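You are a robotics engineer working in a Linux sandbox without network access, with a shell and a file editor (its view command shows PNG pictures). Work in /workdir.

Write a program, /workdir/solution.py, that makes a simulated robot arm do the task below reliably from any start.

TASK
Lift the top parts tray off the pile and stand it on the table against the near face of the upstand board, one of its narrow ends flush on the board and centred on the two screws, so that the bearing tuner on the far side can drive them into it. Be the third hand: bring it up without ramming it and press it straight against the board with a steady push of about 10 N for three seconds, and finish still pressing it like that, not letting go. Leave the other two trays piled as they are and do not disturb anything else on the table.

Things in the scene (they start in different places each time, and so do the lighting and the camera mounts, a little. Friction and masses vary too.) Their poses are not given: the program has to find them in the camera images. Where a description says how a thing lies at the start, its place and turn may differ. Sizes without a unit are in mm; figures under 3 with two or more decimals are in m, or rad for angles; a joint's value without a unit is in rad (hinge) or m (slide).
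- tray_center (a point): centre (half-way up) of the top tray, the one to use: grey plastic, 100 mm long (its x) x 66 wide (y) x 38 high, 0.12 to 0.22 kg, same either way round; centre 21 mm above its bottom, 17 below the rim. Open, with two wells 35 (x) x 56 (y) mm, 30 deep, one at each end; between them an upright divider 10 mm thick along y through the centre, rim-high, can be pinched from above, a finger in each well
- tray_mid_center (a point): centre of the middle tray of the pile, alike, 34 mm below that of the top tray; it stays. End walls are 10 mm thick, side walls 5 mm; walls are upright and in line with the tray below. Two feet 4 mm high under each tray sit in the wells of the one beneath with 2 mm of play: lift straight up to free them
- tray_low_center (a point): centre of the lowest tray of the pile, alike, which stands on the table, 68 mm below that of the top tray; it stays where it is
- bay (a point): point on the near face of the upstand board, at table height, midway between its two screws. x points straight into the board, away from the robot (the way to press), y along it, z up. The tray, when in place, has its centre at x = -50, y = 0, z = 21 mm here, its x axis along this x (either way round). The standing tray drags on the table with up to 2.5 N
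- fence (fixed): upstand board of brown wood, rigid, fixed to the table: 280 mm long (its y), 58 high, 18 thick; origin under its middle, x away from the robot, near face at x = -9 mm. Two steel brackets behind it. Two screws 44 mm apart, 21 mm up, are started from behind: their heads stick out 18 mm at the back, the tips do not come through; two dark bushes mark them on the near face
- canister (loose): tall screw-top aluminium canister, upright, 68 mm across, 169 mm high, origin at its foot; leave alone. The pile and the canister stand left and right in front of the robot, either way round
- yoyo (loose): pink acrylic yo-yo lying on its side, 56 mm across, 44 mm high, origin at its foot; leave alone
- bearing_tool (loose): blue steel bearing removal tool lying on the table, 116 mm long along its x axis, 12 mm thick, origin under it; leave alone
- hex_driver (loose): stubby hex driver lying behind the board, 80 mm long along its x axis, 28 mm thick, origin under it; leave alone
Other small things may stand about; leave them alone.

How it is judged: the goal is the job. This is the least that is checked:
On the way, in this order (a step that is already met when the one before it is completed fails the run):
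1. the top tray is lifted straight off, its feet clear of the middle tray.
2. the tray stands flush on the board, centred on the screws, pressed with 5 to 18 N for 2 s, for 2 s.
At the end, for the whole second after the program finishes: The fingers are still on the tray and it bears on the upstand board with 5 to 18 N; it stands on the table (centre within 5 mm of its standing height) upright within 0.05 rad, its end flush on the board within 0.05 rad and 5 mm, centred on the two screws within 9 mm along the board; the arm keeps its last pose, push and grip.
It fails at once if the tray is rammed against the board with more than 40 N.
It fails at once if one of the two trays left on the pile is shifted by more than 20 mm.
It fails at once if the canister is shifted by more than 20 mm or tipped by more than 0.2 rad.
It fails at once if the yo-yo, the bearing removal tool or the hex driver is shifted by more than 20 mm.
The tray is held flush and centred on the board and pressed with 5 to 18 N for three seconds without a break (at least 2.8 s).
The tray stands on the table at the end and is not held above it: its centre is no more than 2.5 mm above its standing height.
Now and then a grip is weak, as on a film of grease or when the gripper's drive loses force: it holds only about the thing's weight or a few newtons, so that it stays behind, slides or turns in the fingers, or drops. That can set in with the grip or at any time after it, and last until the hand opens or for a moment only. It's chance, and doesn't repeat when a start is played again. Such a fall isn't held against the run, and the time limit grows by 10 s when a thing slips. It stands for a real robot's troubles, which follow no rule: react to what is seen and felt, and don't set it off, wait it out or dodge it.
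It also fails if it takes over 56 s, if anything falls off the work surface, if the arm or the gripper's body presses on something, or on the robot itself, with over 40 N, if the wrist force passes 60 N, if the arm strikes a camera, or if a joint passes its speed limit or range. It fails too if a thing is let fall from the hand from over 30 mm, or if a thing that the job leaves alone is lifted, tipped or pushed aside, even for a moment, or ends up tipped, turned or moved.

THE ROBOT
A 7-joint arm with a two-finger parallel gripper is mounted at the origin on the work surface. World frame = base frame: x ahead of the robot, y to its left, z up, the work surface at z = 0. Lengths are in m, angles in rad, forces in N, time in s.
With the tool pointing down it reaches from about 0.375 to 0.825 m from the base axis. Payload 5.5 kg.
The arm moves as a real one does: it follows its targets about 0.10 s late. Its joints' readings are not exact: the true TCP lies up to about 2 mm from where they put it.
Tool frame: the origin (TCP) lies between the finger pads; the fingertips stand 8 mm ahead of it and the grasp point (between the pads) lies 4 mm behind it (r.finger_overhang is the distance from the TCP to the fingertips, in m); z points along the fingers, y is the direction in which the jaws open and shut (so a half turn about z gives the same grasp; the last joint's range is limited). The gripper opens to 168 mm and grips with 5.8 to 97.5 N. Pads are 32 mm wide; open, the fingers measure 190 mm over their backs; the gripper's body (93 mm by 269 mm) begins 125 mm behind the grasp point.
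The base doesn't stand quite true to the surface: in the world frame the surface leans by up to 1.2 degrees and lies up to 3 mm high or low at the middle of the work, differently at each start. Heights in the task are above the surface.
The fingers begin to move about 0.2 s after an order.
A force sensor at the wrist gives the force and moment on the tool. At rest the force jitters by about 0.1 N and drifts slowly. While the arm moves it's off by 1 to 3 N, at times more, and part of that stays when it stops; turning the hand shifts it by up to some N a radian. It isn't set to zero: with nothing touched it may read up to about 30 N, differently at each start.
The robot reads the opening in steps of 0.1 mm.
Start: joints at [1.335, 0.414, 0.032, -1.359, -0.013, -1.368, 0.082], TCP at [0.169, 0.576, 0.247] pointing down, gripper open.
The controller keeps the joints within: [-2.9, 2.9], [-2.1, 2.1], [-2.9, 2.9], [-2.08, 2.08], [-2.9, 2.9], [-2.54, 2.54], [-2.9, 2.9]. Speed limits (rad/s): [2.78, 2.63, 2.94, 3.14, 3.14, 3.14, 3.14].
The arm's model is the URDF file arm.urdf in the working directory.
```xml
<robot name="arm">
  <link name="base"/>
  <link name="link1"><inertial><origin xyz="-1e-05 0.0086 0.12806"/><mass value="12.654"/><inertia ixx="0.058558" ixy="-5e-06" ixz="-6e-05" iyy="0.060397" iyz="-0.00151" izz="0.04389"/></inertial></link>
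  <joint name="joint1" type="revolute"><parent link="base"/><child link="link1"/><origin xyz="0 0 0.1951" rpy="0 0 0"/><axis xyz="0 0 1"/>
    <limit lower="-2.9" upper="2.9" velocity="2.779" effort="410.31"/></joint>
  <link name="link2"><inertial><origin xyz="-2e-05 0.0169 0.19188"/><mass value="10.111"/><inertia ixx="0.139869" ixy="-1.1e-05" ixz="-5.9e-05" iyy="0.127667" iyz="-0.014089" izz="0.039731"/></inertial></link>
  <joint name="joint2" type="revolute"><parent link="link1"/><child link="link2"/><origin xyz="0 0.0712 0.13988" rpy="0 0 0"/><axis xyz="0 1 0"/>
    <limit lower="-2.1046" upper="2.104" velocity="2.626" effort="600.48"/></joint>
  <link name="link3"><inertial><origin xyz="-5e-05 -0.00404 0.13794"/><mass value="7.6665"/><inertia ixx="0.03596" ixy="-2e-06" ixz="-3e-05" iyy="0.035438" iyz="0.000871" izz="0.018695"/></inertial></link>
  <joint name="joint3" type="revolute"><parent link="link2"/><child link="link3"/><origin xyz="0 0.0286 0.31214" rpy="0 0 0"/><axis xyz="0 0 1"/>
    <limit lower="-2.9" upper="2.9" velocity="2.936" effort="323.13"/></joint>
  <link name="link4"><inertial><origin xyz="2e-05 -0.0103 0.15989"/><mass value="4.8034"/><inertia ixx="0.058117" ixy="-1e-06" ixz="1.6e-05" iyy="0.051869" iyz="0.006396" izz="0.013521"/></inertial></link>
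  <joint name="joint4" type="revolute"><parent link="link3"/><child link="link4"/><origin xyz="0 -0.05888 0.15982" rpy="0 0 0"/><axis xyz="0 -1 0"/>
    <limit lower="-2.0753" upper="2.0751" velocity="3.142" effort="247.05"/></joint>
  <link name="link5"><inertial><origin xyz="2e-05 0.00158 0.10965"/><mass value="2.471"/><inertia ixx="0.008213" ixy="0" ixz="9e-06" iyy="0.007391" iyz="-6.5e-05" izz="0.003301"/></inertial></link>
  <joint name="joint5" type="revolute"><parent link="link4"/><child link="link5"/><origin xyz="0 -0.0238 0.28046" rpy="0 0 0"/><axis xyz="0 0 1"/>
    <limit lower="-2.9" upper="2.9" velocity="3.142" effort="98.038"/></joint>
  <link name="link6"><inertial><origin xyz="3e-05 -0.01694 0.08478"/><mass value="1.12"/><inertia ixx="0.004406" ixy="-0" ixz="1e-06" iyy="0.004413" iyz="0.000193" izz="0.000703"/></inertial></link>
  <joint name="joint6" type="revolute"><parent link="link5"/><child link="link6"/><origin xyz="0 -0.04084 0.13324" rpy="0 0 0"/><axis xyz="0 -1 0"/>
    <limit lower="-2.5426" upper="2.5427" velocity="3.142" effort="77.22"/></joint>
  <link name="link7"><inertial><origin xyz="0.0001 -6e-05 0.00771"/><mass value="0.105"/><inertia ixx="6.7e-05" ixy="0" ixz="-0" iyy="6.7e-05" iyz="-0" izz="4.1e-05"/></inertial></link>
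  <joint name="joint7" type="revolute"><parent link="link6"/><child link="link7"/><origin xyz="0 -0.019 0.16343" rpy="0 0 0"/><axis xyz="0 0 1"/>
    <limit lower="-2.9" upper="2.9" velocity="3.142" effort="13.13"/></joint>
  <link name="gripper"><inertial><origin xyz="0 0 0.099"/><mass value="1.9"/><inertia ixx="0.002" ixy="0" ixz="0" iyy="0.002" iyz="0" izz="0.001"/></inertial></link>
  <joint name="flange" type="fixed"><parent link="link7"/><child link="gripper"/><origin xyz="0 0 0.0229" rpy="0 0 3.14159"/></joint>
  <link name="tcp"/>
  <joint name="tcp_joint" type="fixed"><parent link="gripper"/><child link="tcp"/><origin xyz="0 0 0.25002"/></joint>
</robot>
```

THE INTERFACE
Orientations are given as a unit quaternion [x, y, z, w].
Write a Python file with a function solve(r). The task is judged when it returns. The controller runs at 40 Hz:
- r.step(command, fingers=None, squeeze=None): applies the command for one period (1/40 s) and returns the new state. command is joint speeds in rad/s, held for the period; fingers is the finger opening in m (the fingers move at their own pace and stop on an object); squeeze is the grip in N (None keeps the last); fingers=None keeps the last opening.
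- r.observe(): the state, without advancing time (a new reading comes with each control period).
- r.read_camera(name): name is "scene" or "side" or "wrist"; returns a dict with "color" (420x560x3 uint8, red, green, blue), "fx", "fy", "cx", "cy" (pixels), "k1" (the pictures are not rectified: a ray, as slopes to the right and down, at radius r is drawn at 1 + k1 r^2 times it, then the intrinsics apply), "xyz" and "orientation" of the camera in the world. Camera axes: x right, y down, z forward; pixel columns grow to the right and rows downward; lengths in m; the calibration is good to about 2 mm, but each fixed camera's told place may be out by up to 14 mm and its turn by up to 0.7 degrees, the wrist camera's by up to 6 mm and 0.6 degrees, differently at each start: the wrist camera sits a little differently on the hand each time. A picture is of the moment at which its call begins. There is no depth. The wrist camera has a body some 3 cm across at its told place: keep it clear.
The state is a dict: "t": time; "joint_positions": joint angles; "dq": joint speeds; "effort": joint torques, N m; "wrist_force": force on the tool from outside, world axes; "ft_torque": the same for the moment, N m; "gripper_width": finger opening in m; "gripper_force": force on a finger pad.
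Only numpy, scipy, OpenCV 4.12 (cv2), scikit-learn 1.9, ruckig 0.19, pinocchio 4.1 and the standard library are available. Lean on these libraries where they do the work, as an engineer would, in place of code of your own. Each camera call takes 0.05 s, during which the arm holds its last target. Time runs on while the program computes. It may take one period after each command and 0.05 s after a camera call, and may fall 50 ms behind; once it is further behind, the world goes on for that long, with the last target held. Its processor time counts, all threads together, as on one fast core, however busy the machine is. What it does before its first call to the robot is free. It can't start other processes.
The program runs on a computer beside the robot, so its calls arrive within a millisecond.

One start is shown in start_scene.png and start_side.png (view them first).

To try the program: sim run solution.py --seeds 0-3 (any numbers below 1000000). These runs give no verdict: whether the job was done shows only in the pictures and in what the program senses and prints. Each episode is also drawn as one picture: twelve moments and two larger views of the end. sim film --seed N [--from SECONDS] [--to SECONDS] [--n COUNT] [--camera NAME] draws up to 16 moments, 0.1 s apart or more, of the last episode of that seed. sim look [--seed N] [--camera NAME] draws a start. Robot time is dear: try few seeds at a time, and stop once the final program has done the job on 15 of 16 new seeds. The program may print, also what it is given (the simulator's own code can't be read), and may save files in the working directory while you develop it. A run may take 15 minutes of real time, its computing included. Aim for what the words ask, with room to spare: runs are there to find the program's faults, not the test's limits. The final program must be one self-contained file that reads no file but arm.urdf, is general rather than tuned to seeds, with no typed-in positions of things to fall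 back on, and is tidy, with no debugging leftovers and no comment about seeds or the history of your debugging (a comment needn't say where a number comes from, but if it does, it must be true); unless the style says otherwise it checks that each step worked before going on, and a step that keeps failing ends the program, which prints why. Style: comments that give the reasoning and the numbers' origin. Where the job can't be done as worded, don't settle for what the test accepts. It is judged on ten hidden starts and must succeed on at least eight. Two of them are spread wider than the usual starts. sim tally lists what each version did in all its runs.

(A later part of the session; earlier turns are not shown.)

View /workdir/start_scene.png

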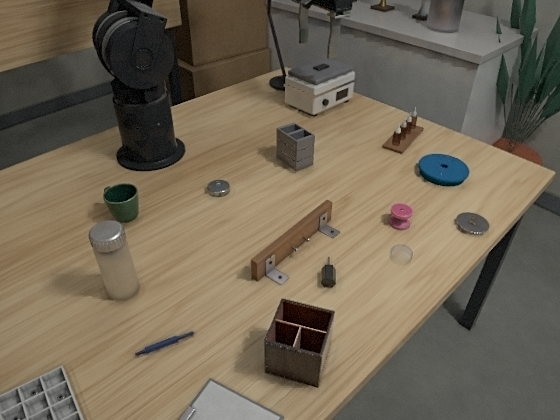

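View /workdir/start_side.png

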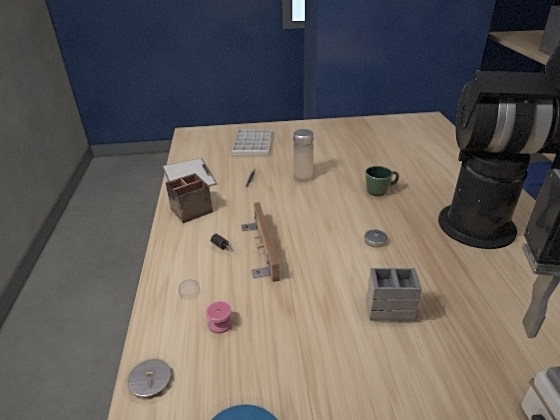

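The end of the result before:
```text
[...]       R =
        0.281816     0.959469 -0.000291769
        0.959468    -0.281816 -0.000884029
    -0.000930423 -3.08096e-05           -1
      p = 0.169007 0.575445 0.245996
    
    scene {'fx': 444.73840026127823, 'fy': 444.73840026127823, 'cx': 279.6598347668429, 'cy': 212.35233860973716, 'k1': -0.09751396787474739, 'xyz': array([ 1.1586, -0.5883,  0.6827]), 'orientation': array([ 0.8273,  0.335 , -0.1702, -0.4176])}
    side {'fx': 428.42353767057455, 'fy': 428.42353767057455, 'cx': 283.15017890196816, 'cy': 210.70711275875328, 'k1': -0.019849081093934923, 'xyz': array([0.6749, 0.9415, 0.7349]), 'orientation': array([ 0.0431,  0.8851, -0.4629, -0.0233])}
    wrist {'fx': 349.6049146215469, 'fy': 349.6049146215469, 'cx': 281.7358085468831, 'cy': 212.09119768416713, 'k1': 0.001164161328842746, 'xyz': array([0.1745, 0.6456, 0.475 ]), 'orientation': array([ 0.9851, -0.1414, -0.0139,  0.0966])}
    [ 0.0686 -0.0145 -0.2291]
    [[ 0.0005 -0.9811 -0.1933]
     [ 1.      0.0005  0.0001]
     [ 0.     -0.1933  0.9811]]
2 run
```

```bash
cd /workdir; cat > dev/probe1.py <<'E'
import numpy as np, pinocchio as pin, pickle, os, glob
from scipy.spatial.transform import Rotation as R
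np.set_printoptions(precision=4,suppress=True)
m=pin.buildModelFromUrdf('arm.urdf'); d=m.createData(); f=m.getFrameId('tcp')
def fk(q):
    pin.framesForwardKinematics(m,d,q); return d.oMf[f].copy()
def ik(T,q):
    q=q.copy()
    for i in range(100):
        C=fk(q); e=np.r_[T.translation-C.translation,pin.log3(T.rotation@C.rotation.T)]
        J=pin.computeFrameJacobian(m,d,q,f,pin.LOCAL_WORLD_ALIGNED)
        J=np.vstack([J,np.eye(7)[2]]); e=np.r_[e,-q[2]]
        dq=np.linalg.solve(J.T@J+1e-4*np.eye(7),J.T@e); q+=dq*min(1,.3/np.abs(dq).max())
        if np.abs(e).max()<1e-6:break
    return q
def down(p,yaw):
    c,s=np.cos(yaw),np.sin(yaw); return pin.SE3(np.array([[c,s,0],[s,-c,0],[0,0,-1.]]),np.array(p,float))
def solve(r):
    s=r.observe(); q=np.array(s['joint_positions']); out=[]; log=[]
    def shot(n):
        s=r.observe(); c=r.read_camera(n); c['q']=s['joint_positions']; c['name']=n; out.append(c)
    shot('scene'); shot('side')
    def go(q1,T):
        nonlocal q
        q0=q.copy(); n=int(T*40)
        for i in range(1,n+17):
            u=min(1,i/n); qn=q0+(q1-q0)*(10*u**3-15*u**4+6*u**5)
            s=r.step((qn-q)*40,fingers=0.034); q=qn; log.append(np.r_[s['t'],q,s['joint_positions'],s['wrist_force'],s['gripper_width']])
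    q1=ik(down([0.5,0,0.45],0),q); print(q1)
    go(q1,1.8); shot('wrist'); shot('scene'); shot('side')
    print(r.observe()['joint_positions']-q)
    pickle.dump((out,np.array(log)),open('data/ov_%02d.pkl'%len(glob.glob('data/ov_*')),'wb'))
E
sim run dev/probe1.py --seeds 0-1; sim run dev/probe1.py --seeds 5-6; ls data
```

```text
seed 0: ran (3.75 s)
  peaks (forces smoothed over 0.04 s; joint_speed as a share of its limit): {'wrist_N': 2.95, 'joint_speed': 0.47}
  printed:
    [ 0.0855  0.2008  0.     -1.1534 -0.     -1.7874  0.0855]
    [-0.0001 -0.0012  0.0001  0.0002 -0.0001  0.0001 -0.0001]
seed 1: ran (3.75 s)
  peaks (forces smoothed over 0.04 s; joint_speed as a share of its limit): {'wrist_N': 2.95, 'joint_speed': 0.47}
  printed:
    [ 0.0855  0.2008  0.     -1.1534 -0.     -1.7874  0.0855]
    [-0.0001 -0.0011  0.0001  0.0004 -0.0001  0.0001 -0.0001]
seed 0 drawn, picture: /workdir/pics/film_4_0.png
seed 1 drawn, picture: /workdir/pics/film_4_1.png
2 run
seed 5: ran (3.75 s)
  peaks (forces smoothed over 0.04 s; joint_speed as a share of its limit): {'wrist_N': 2.95, 'joint_speed': 0.47}
  printed:
    [ 0.0855  0.2008  0.     -1.1534 -0.     -1.7874  0.0855]
    [-0.0001 -0.0011  0.0001  0.0004 -0.0002  0.0001 -0.    ]
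seed 6: ran (3.75 s)
  peaks (forces smoothed over 0.04 s; joint_speed as a share of its limit): {'wrist_N': 2.95, 'joint_speed': 0.47}
  printed:
    [ 0.0855  0.2008  0.     -1.1534 -0.     -1.7874  0.0855]
    [-0.0001 -0.0011  0.0001  0.0002 -0.0001  0.0001 -0.0001]
seed 5 drawn, picture: /workdir/pics/film_6_5.png
seed 6 drawn, picture: /workdir/pics/film_6_6.png
2 run
ov_00.pkl
ov_01.pkl
ov_02.pkl
ov_03.pkl
```

```bash
cd /workdir; python3 -c "
import cv2,numpy as np,pickle
np.set_printoptions(precision=4,suppress=True,linewidth=200)
rows=[]
for i in range(4):
    o,l=pickle.load(open(f'data/ov_{i:02d}.pkl','rb'))
    rows.append(np.hstack([c['color'][...,::-1] for c in o[2:]]))
cv2.imwrite('m.png',np.vstack(rows))
print(l[::4][:,[0,1,8,15,16,17,18]])
"
```

View /workdir/m.png

```text
[[  0.125    1.3345   1.3345  -9.4403  24.3752   2.6039   0.1676]
 [  0.225    1.3307   1.3345  -9.5068  24.4668   2.7782   0.1676]
 [  0.325    1.3144   1.3319 -11.0463  24.0923   1.6963   0.1662]
 [  0.425    1.2795   1.3152 -12.4519  25.4135   2.5524   0.1491]
 [  0.525    1.2228   1.2781 -12.7585  25.5143   2.1177   0.1278]
 [  0.625    1.1444   1.2198 -11.1703  26.8769   1.2903   0.106 ]
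 [  0.725    1.0461   1.1399 -10.99    26.6833   4.1137   0.0842]
 [  0.825    0.932    1.04   -10.7391  26.5189   3.713    0.0622]
 [  0.925    0.8071   0.9243  -9.6944  27.9823   1.2617   0.041 ]
 [  1.025    0.6775   0.798   -7.9934  27.1546   1.5676   0.0348]
 [  1.125    0.5495   0.6673  -5.0551  26.7881   3.0815   0.0342]
 [  1.225    0.4293   0.5386  -2.109   23.004    3.1851   0.034 ]
 [  1.325    0.3225   0.4183  -4.0492  23.4288   4.4116   0.034 ]
 [  1.425    0.2338   0.312   -8.4223  23.2267   4.0041   0.034 ]
 [  1.525    0.1661   0.2241  -8.0306  20.062    5.6574   0.034 ]
 [  1.625    0.1205   0.1576 -10.6738  21.4809   3.5626   0.034 ]
 [  1.725    0.0954   0.1135 -10.6637  22.0312   3.0699   0.034 ]
 [  1.825    0.0864   0.0903 -10.4299  22.1359   3.3748   0.034 ]
 [  1.925    0.0855   0.0847  -9.5126  23.3692   2.5395   0.034 ]
 [  2.025    0.0855   0.0847  -9.2543  24.108    2.5404   0.034 ]
 [  2.125    0.0855   0.0847  -9.667   24.3176   2.7478   0.034 ]
 [  2.225    0.0855   0.0847  -9.641   24.1377   2.6483   0.034 ]]
```

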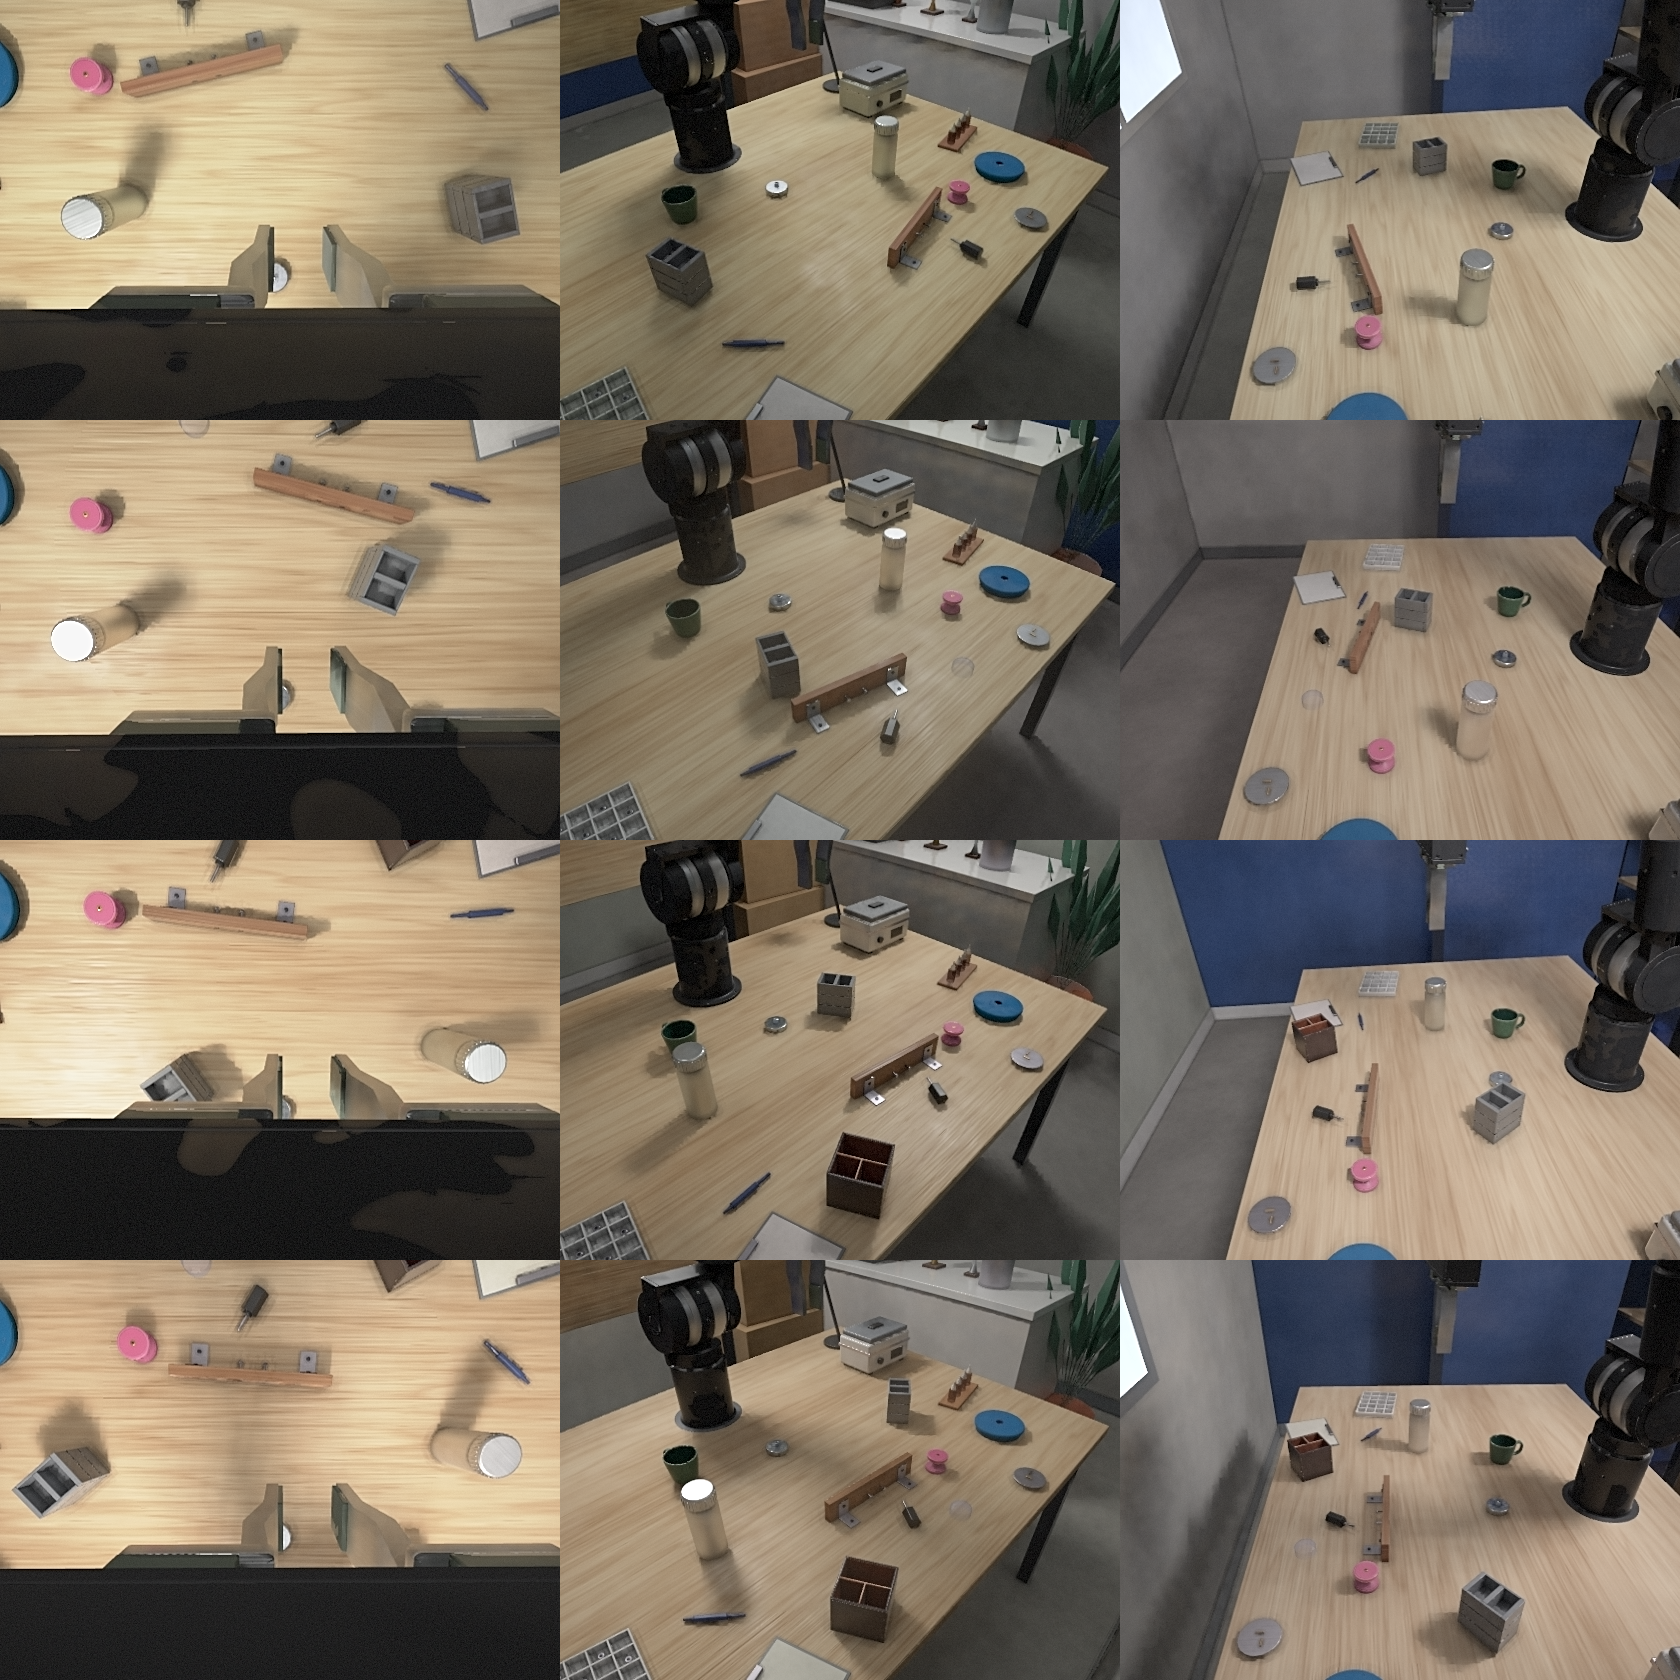

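```bash
cd /workdir; cat > dev/col.py <<'E'
import cv2,numpy as np,pickle
rows=[]
for i in range(4):
    o,l=pickle.load(open(f'data/ov_{i:02d}.pkl','rb'))
    row=[]
    for c in o[2:]:
        L=np.log(cv2.GaussianBlur(c['color'].astype(np.float32),(0,0),0.8)+4)
        a=L[...,0]-L[...,1]; b=L[...,0]-L[...,2]
        ta,tb=np.median(a[150:300,150:400]),np.median(b[150:300,150:400]); print(ta,tb)
        grey=np.clip((0.65*tb-np.abs(b))/(0.3*tb),0,1)*np.clip((0.2-np.abs(a))/0.08,0,1)
        brown=np.clip((a-ta-0.06)/0.08,0,1)*np.clip((L[...,1]-L[...,2]-0.05)/0.08,0,1)
        row.append((np.dstack([grey,grey*.7+0.3*c['color'][...,1]/255,brown])*255).astype(np.uint8))
    rows.append(np.hstack(row))
cv2.imwrite('m.png',np.vstack(rows))
E
python3 dev/col.py
```

View /workdir/m.png

```text
0.087753534 0.3150084
0.08532262 0.30394244
0.086170435 0.24936056
0.13117099 0.35362577
0.09438586 0.27876925
0.12043667 0.27320695
0.11105108 0.32560802
0.12422395 0.31807756
0.121298075 0.26769328
0.14217305 0.34988356
0.13456607 0.33885908
0.12778068 0.27165508
```

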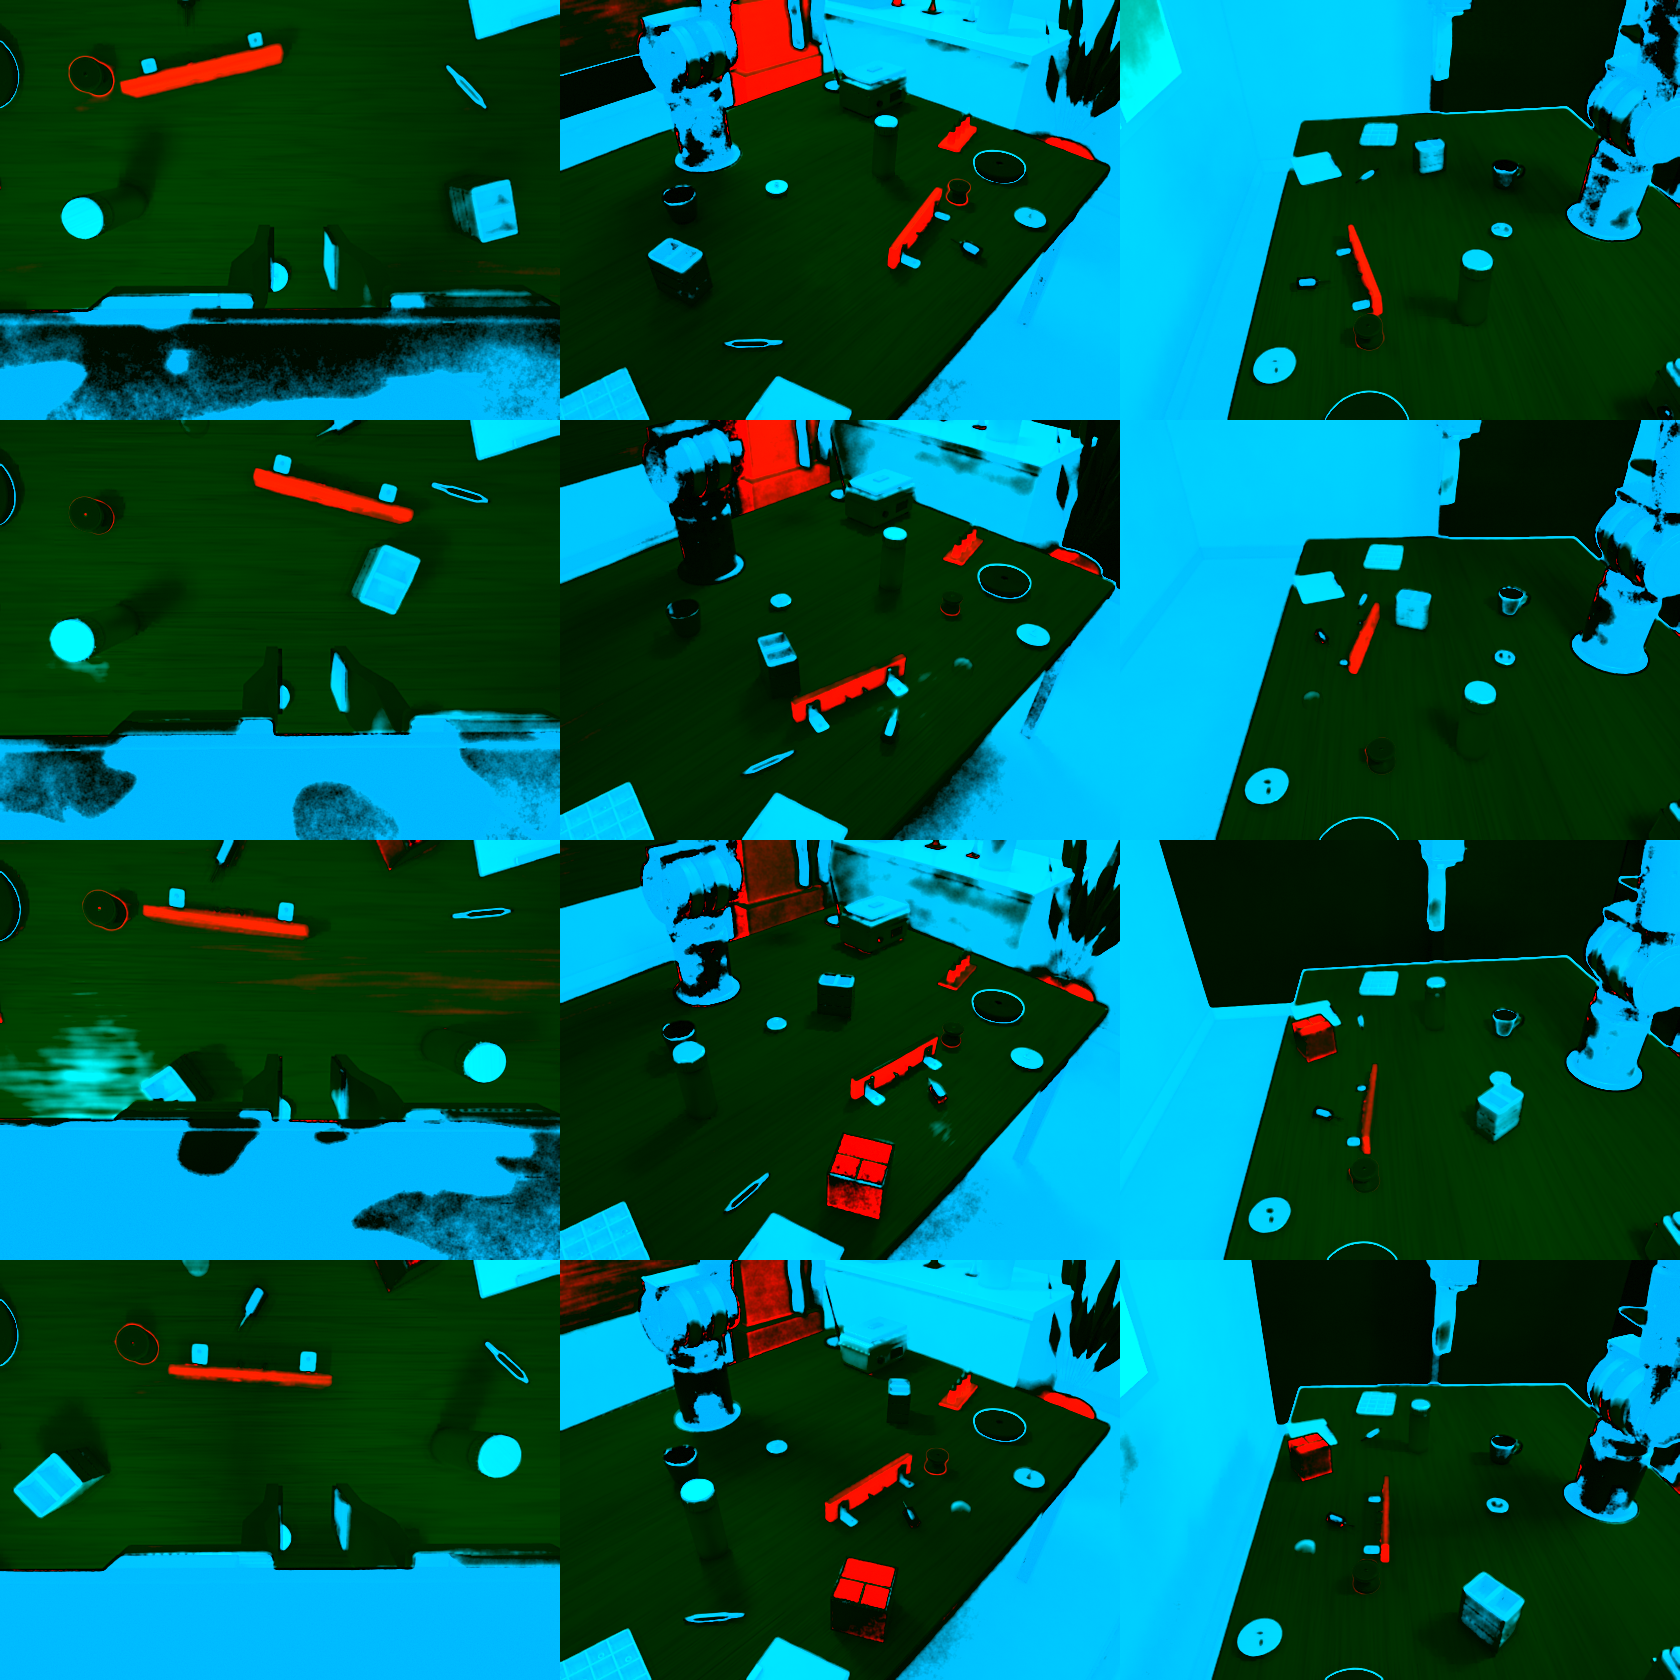

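```bash
cd /workdir; cat > dev/core.py <<'E'
import cv2
import numpy as np
import pinocchio as pin
import ruckig
from scipy.ndimage import map_coordinates
from scipy.optimize import least_squares
from scipy.spatial.transform import Rotation
cv2.setNumThreads(1)
DT=1/40
def rot_z(a): return pin.rpy.rpyToMatrix(0.,0.,float(a))
def flat(x,y,z,yaw): return pin.SE3(rot_z(yaw),np.array([x,y,z],float))
def shift(x=0.,y=0.,z=0.): return flat(x,y,z,0.)
def turn(v): return pin.SE3(pin.exp3(np.asarray(v,float)),np.zeros(3))
FLIP=turn([np.pi,0,0])
def apply(T,p): return p@T.rotation.T+T.translation

class View:
    def __init__(self, shot):
        self.K=np.array([[shot['fx'],0,shot['cx']],[0,shot['fy'],shot['cy']],[0,0,1.]])
        self.rgb=cv2.undistort(shot['color'],self.K,np.array([shot['k1'],0,0,0])).astype(np.float32)
        self.pose=pin.SE3(Rotation.from_quat(shot['orientation']).as_matrix(),np.array(shot['xyz'],float))
    def project(self,pts,pose):
        p=apply(pose.inverse(),pts)@self.K.T
        return p[...,:2]/p[...,2:]
    def flatten(self,img,plane,size,res,pose):
        T=pose.inverse()*plane
        H=self.K@np.c_[T.rotation[:,:2]*res,T.translation]
        return cv2.warpPerspective(img,H,size,flags=cv2.INTER_LINEAR|cv2.WARP_INVERSE_MAP)

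X0,Y0,NX,NY,RES=0.15,-0.62,200,310,0.004
def colours(v):
    L=np.log(cv2.GaussianBlur(v.rgb,(0,0),0.8)+4)
    rg,rb=L[...,0]-L[...,1],L[...,0]-L[...,2]
    g=np.stack(np.meshgrid(np.linspace(.4,.7,15),np.linspace(-.3,.3,25),[0.]),-1).reshape(-1,3)
    uv=v.project(g,v.pose)
    t_rg,t_rb=[np.median(map_coordinates(c,uv.T[::-1],order=0,mode='nearest')) for c in (rg,rb)]
    grey=np.clip((0.7*t_rb-np.abs(rb))/(0.3*t_rb),0,1)*np.clip((0.2-np.abs(rg))/0.08,0,1)
    brown=np.clip((rg-t_rg-0.04)/0.08,0,1)*np.clip((rb-rg-0.05)/0.08,0,1)
    return grey.astype(np.float32),brown.astype(np.float32)
def box_kernel(hx,hy,margin,yaw):
    n=int((np.hypot(hx,hy)+1.5*margin)/RES)+1
    x,y=np.meshgrid(*[np.arange(-n,n+1)*RES]*2)
    u,w=x*np.cos(yaw)+y*np.sin(yaw),y*np.cos(yaw)-x*np.sin(yaw)
    d=np.maximum(np.abs(u)-hx,np.abs(w)-hy)
    i,o=d<=0,(d>margin/3)&(d<=margin*4/3)
    return (i/i.sum()-o/o.sum()).astype(np.float32)
def search(views,maps,z,half,margin,yaws,count=3):
    total=np.zeros((len(yaws),NY,NX),np.float32); weight=np.zeros((NY,NX),np.float32)
    ks=[box_kernel(*half,margin,a) for a in yaws]
    for v,m in zip(views,maps):
        free=np.ones(m.shape,np.float32)
        if v.wrist: free[285:]=0; free[220:,215:400]=0
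        top=v.flatten(m*free,shift(X0,Y0,z),(NX,NY),RES,v.pose)
        seen=v.flatten(free,shift(X0,Y0,z),(NX,NY),RES,v.pose)
        w=cv2.blur(seen,(15,15))**2*(2 if v.wrist else 1)
        slack=np.ones((3,3) if v.wrist else (9,9),np.uint8)
        for t,k in zip(total,ks): t+=w*cv2.dilate(cv2.filter2D(top,-1,k),slack)
        weight+=w
    total/=np.maximum(weight,2)
    best,arg=cv2.GaussianBlur(total.max(0),(0,0),1.),total.argmax(0); out=[]
    for _ in range(count):
        _,s,_,(i,j)=cv2.minMaxLoc(best); out.append((X0+i*RES,Y0+j*RES,yaws[arg[j,i]],s)); cv2.circle(best,(i,j),15,-1,-1)
    return np.array(out)
def coarse(views):
    c=[colours(v) for v in views]
    pile=search(views,[a for a,b in c],0.106,(0.05,0.033),0.02,np.radians(np.arange(0,180,15)))
    board=search(views,[b for a,b in c],0.045,(0.009,0.14),0.025,np.radians(np.arange(-60,61,3)))
    return pile,board
E
cat > dev/t1.py <<'E'
import sys,pickle,time,glob; sys.path.insert(0,'dev')
from core import *
np.set_printoptions(precision=3,suppress=True)
for f in sorted(glob.glob('data/ov_*')):
    o,l=pickle.load(open(f,'rb')); t=time.time()
    vs=[View(c) for c in o[2:]]
    for v,c in zip(vs,o[2:]): v.wrist=c['name']=='wrist'
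    p,b=coarse(vs); print(np.c_[p,b],time.time()-t)
E
python3 dev/t1.py
```

```text
[[ 0.462 -0.34   0.262  0.855  0.69   0.152  0.209  0.933]
 [ 0.946  0.244  0.     0.69   0.678  0.212  0.209  0.794]
 [ 0.662 -0.6    0.     0.461  0.702  0.092  0.209  0.778]] 0.4616422653198242
[[ 0.542 -0.156  2.618  0.844  0.682 -0.072 -0.209  0.865]
 [ 0.926  0.308  1.571  0.565  0.694 -0.012 -0.209  0.735]
 [ 0.646 -0.576  0.     0.48   0.67  -0.132 -0.209  0.681]] 0.4429752826690674
[[ 0.93   0.276  1.571  0.597  0.674  0.112 -0.105  0.753]
 [ 0.386  0.208  0.785  0.592  0.682  0.172 -0.105  0.627]
 [ 0.934  0.216  1.571  0.466  0.67   0.052 -0.105  0.617]] 0.4564785957336426
[[ 0.43   0.408  2.356  0.918  0.618  0.076 -0.052  0.798]
 [ 0.942  0.268  0.     0.578  0.622  0.136 -0.052  0.685]
 [ 0.93   0.328  1.571  0.453  0.614  0.016 -0.052  0.653]] 0.4599123001098633
```

```bash
cd /workdir; cat > dev/probe2_body.py <<'E'
import pickle,glob,os,time
np.set_printoptions(precision=4,suppress=True)
m=pin.buildModelFromUrdf('arm.urdf'); d=m.createData(); f=m.getFrameId('tcp')
def fk(q):
    pin.framesForwardKinematics(m,d,q); return d.oMf[f].copy()
def ik(T):
    az=np.arctan2(T.translation[1],T.translation[0]); yaw=np.arctan2(T.rotation[1,0],T.rotation[0,0])
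    q=np.array([az,.4,0,-1.4,0,-1.35,(az-yaw+np.pi)%(2*np.pi)-np.pi])
    for i in range(100):
        C=fk(q); e=np.r_[T.translation-C.translation,pin.log3(T.rotation@C.rotation.T)]
        J=pin.computeFrameJacobian(m,d,q,f,pin.LOCAL_WORLD_ALIGNED)
        J=np.vstack([J,np.eye(7)[2]]); e=np.r_[e,-q[2]]
        dq=np.linalg.solve(J.T@J+1e-4*np.eye(7),J.T@e); q+=dq*min(1,.3/np.abs(dq).max())
        if np.abs(e).max()<1e-6:break
    print(q,i); assert (np.abs(q)<m.upperPositionLimit-0.02).all()
    return q
def solve(r):
    s=r.observe(); q=np.array(s['joint_positions']); out=[]
    def shot(n):
        s=r.observe(); c=r.read_camera(n); c['q']=s['joint_positions']; c['name']=n; out.append(c); v=View(c); v.wrist=n=='wrist'; return v
    def go(T):
        nonlocal q
        q1=ik(T); q0=q.copy(); n=int(40*max(1.0,np.abs(q1-q0).max()/1.1,np.abs(q1-q0)[:2].max()/.75))
        for i in range(1,n+13):
            u=min(1,i/n); qn=q0+(q1-q0)*(10*u**3-15*u**4+6*u**5)
            s=r.step((qn-q)*40,fingers=0.034); q=qn
    go(flat(.48,0,.56,0)*FLIP)
    p,b=coarse([shot(n) for n in ('wrist','scene','side')]); p=p[np.hypot(p[:,0],p[:,1])<.83][0]; b=b[0]; print(p,b)
    B=flat(b[0],b[1],0,b[2])
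    go(B*flat(-.16,-.03,.27,np.pi/2)*FLIP); shot('wrist')
    go(B*flat(-.20,0,.22,0)*turn([0,-.15,0])*FLIP) if False else None
    go(B*flat(-.16,.03,.27,-np.pi/2)*FLIP); shot('wrist')
    az=np.arctan2(p[1],p[0]); sg=np.sign(az)
    go(flat(p[0],p[1],.106,az)*turn([sg*.45,0,0])*shift(-.04,0,.14)*FLIP); shot('wrist')
    yaw=az+(p[2]+np.pi/2-az+np.pi/2)%np.pi-np.pi/2
    go(flat(p[0],p[1],.106,yaw)*shift(-.06,0,.11)*FLIP); shot('wrist')
    go(flat(p[0],p[1],.106,yaw)*shift(0,0,.04)*FLIP); shot('wrist')
    pickle.dump((out,p,b),open('data/cl_%d.pkl'%int(abs(p[1])*1e4+b[0]*1e3),'wb'))
E
cat dev/core.py dev/probe2_body.py > dev/probe2.py; sim run dev/probe2.py --seeds 5-8; ls data
```

```text
seed 5: ran (15.21 s, 0.43 s of it while the program computed)
  peaks (forces smoothed over 0.04 s; joint_speed as a share of its limit): {'wrist_N': 3.67, 'joint_speed': 0.66}
  printed:
    [ 0.0891  0.2538  0.     -0.7999 -0.     -2.0879  0.0891] 5
    [0.378  0.204  0.5236 0.7589] [ 0.674   0.112  -0.1047  0.7498]
    [ 0.2729  0.2459  0.     -1.5353 -0.     -1.3604 -1.1931] 3
    [ 0.376   0.2887  0.     -1.4793 -0.     -1.3736  2.0515] 3
    [ 0.0053  0.1826  0.     -1.7659  0.3982 -1.4284 -0.594 ] 4
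    [ 0.7332  0.0961  0.     -1.852  -0.     -1.1935  1.7804] 4
    [ 0.5945  0.1619 -0.     -1.9651 -0.     -1.0146  1.6417] 4
seed 6: ran (13.97 s, 0.44 s of it while the program computed)
  peaks (forces smoothed over 0.04 s; joint_speed as a share of its limit): {'wrist_N': 3.68, 'joint_speed': 0.66}
  printed:
    [ 0.0891  0.2538  0.     -0.7999 -0.     -2.0879  0.0891] 5
    [0.43   0.408  2.3562 0.9213] [ 0.618   0.076  -0.0524  0.7952]
    [ 0.2116  0.1185  0.     -1.6897 -0.     -1.3334 -1.3068] 3
    [ 0.334   0.1474  0.     -1.6562 -0.     -1.3379  1.9572] 3
    [ 0.3952  0.4676  0.     -1.3667  0.4202 -1.4857 -0.4382] 4
    [ 0.8365  0.3001  0.     -1.5993 -0.     -1.2422  0.0511] 3
    [ 0.8313  0.4736  0.     -1.5277 -0.     -1.1403  0.0459] 3
seed 7: ran (12.9 s, 0.45 s of it while the program computed)
  peaks (forces smoothed over 0.04 s; joint_speed as a share of its limit): {'wrist_N': 3.72, 'joint_speed': 0.66}
  printed:
    [ 0.0891  0.2538  0.     -0.7999 -0.     -2.0879  0.0891] 5
    [ 0.39   -0.352   2.618   0.7599] [ 0.666   0.144  -0.1571  0.4655]
    [ 0.3521  0.248   0.     -1.5326 -0.     -1.361  -1.0616] 3
    [ 0.4475  0.3056  0.     -1.4566 -0.     -1.3793  2.1753] 3
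    [-0.1873  0.3465 -0.     -1.6595 -0.3869 -1.3954  0.6655] 4
    [-0.5375  0.2666  0.     -1.644  -0.     -1.2309  1.5569] 3
    [-0.6528  0.3452  0.     -1.7212 -0.     -1.0752  1.4416] 3
seed 8: ran (13.98 s, 0.46 s of it while the program computed)
  peaks (forces smoothed over 0.04 s; joint_speed as a share of its limit): {'wrist_N': 3.66, 'joint_speed': 0.66}
  printed:
    [ 0.0891  0.2538  0.     -0.7999 -0.     -2.0879  0.0891] 5
    [0.538  0.368  0.2618 0.7642] [0.562  0.032  0.1047 0.7073]
    [ 0.0695  0.0058  0.     -1.8106 -0.     -1.3252 -1.606 ] 4
    [ 0.2188 -0.0027  0.     -1.8191 -0.     -1.3252  1.6849] 4
    [ 0.2677  0.5811  0.     -1.1851  0.424  -1.5351 -0.382 ] 4
    [ 0.578   0.5097  0.     -1.2918 -0.     -1.3401 -1.2546] 3
    [ 0.6655  0.5906  0.     -1.3373 -0.     -1.2136 -1.1671] 3
seed 5 drawn, picture: /workdir/pics/film_10_5.png
seed 6 drawn, picture: /workdir/pics/film_10_6.png
seed 7 drawn, picture: /workdir/pics/film_10_7.png
seed 8 drawn, picture: /workdir/pics/film_10_8.png
4 run
cl_2714.pkl
cl_4186.pkl
cl_4242.pkl
cl_4698.pkl
ov_00.pkl
ov_01.pkl
ov_02.pkl
ov_03.pkl
```

```bash
cd /workdir; python3 -c "
import cv2,numpy as np,pickle,glob
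rows=[]
for f in sorted(glob.glob('data/cl_*')):
    o,p,b=pickle.load(open(f,'rb'))
    rows.append(np.vstack([c['color'][:320,:,::-1] for c in o if c['name']=='wrist']))
cv2.imwrite('m.png',np.hstack(rows))
"
```

View /workdir/m.png

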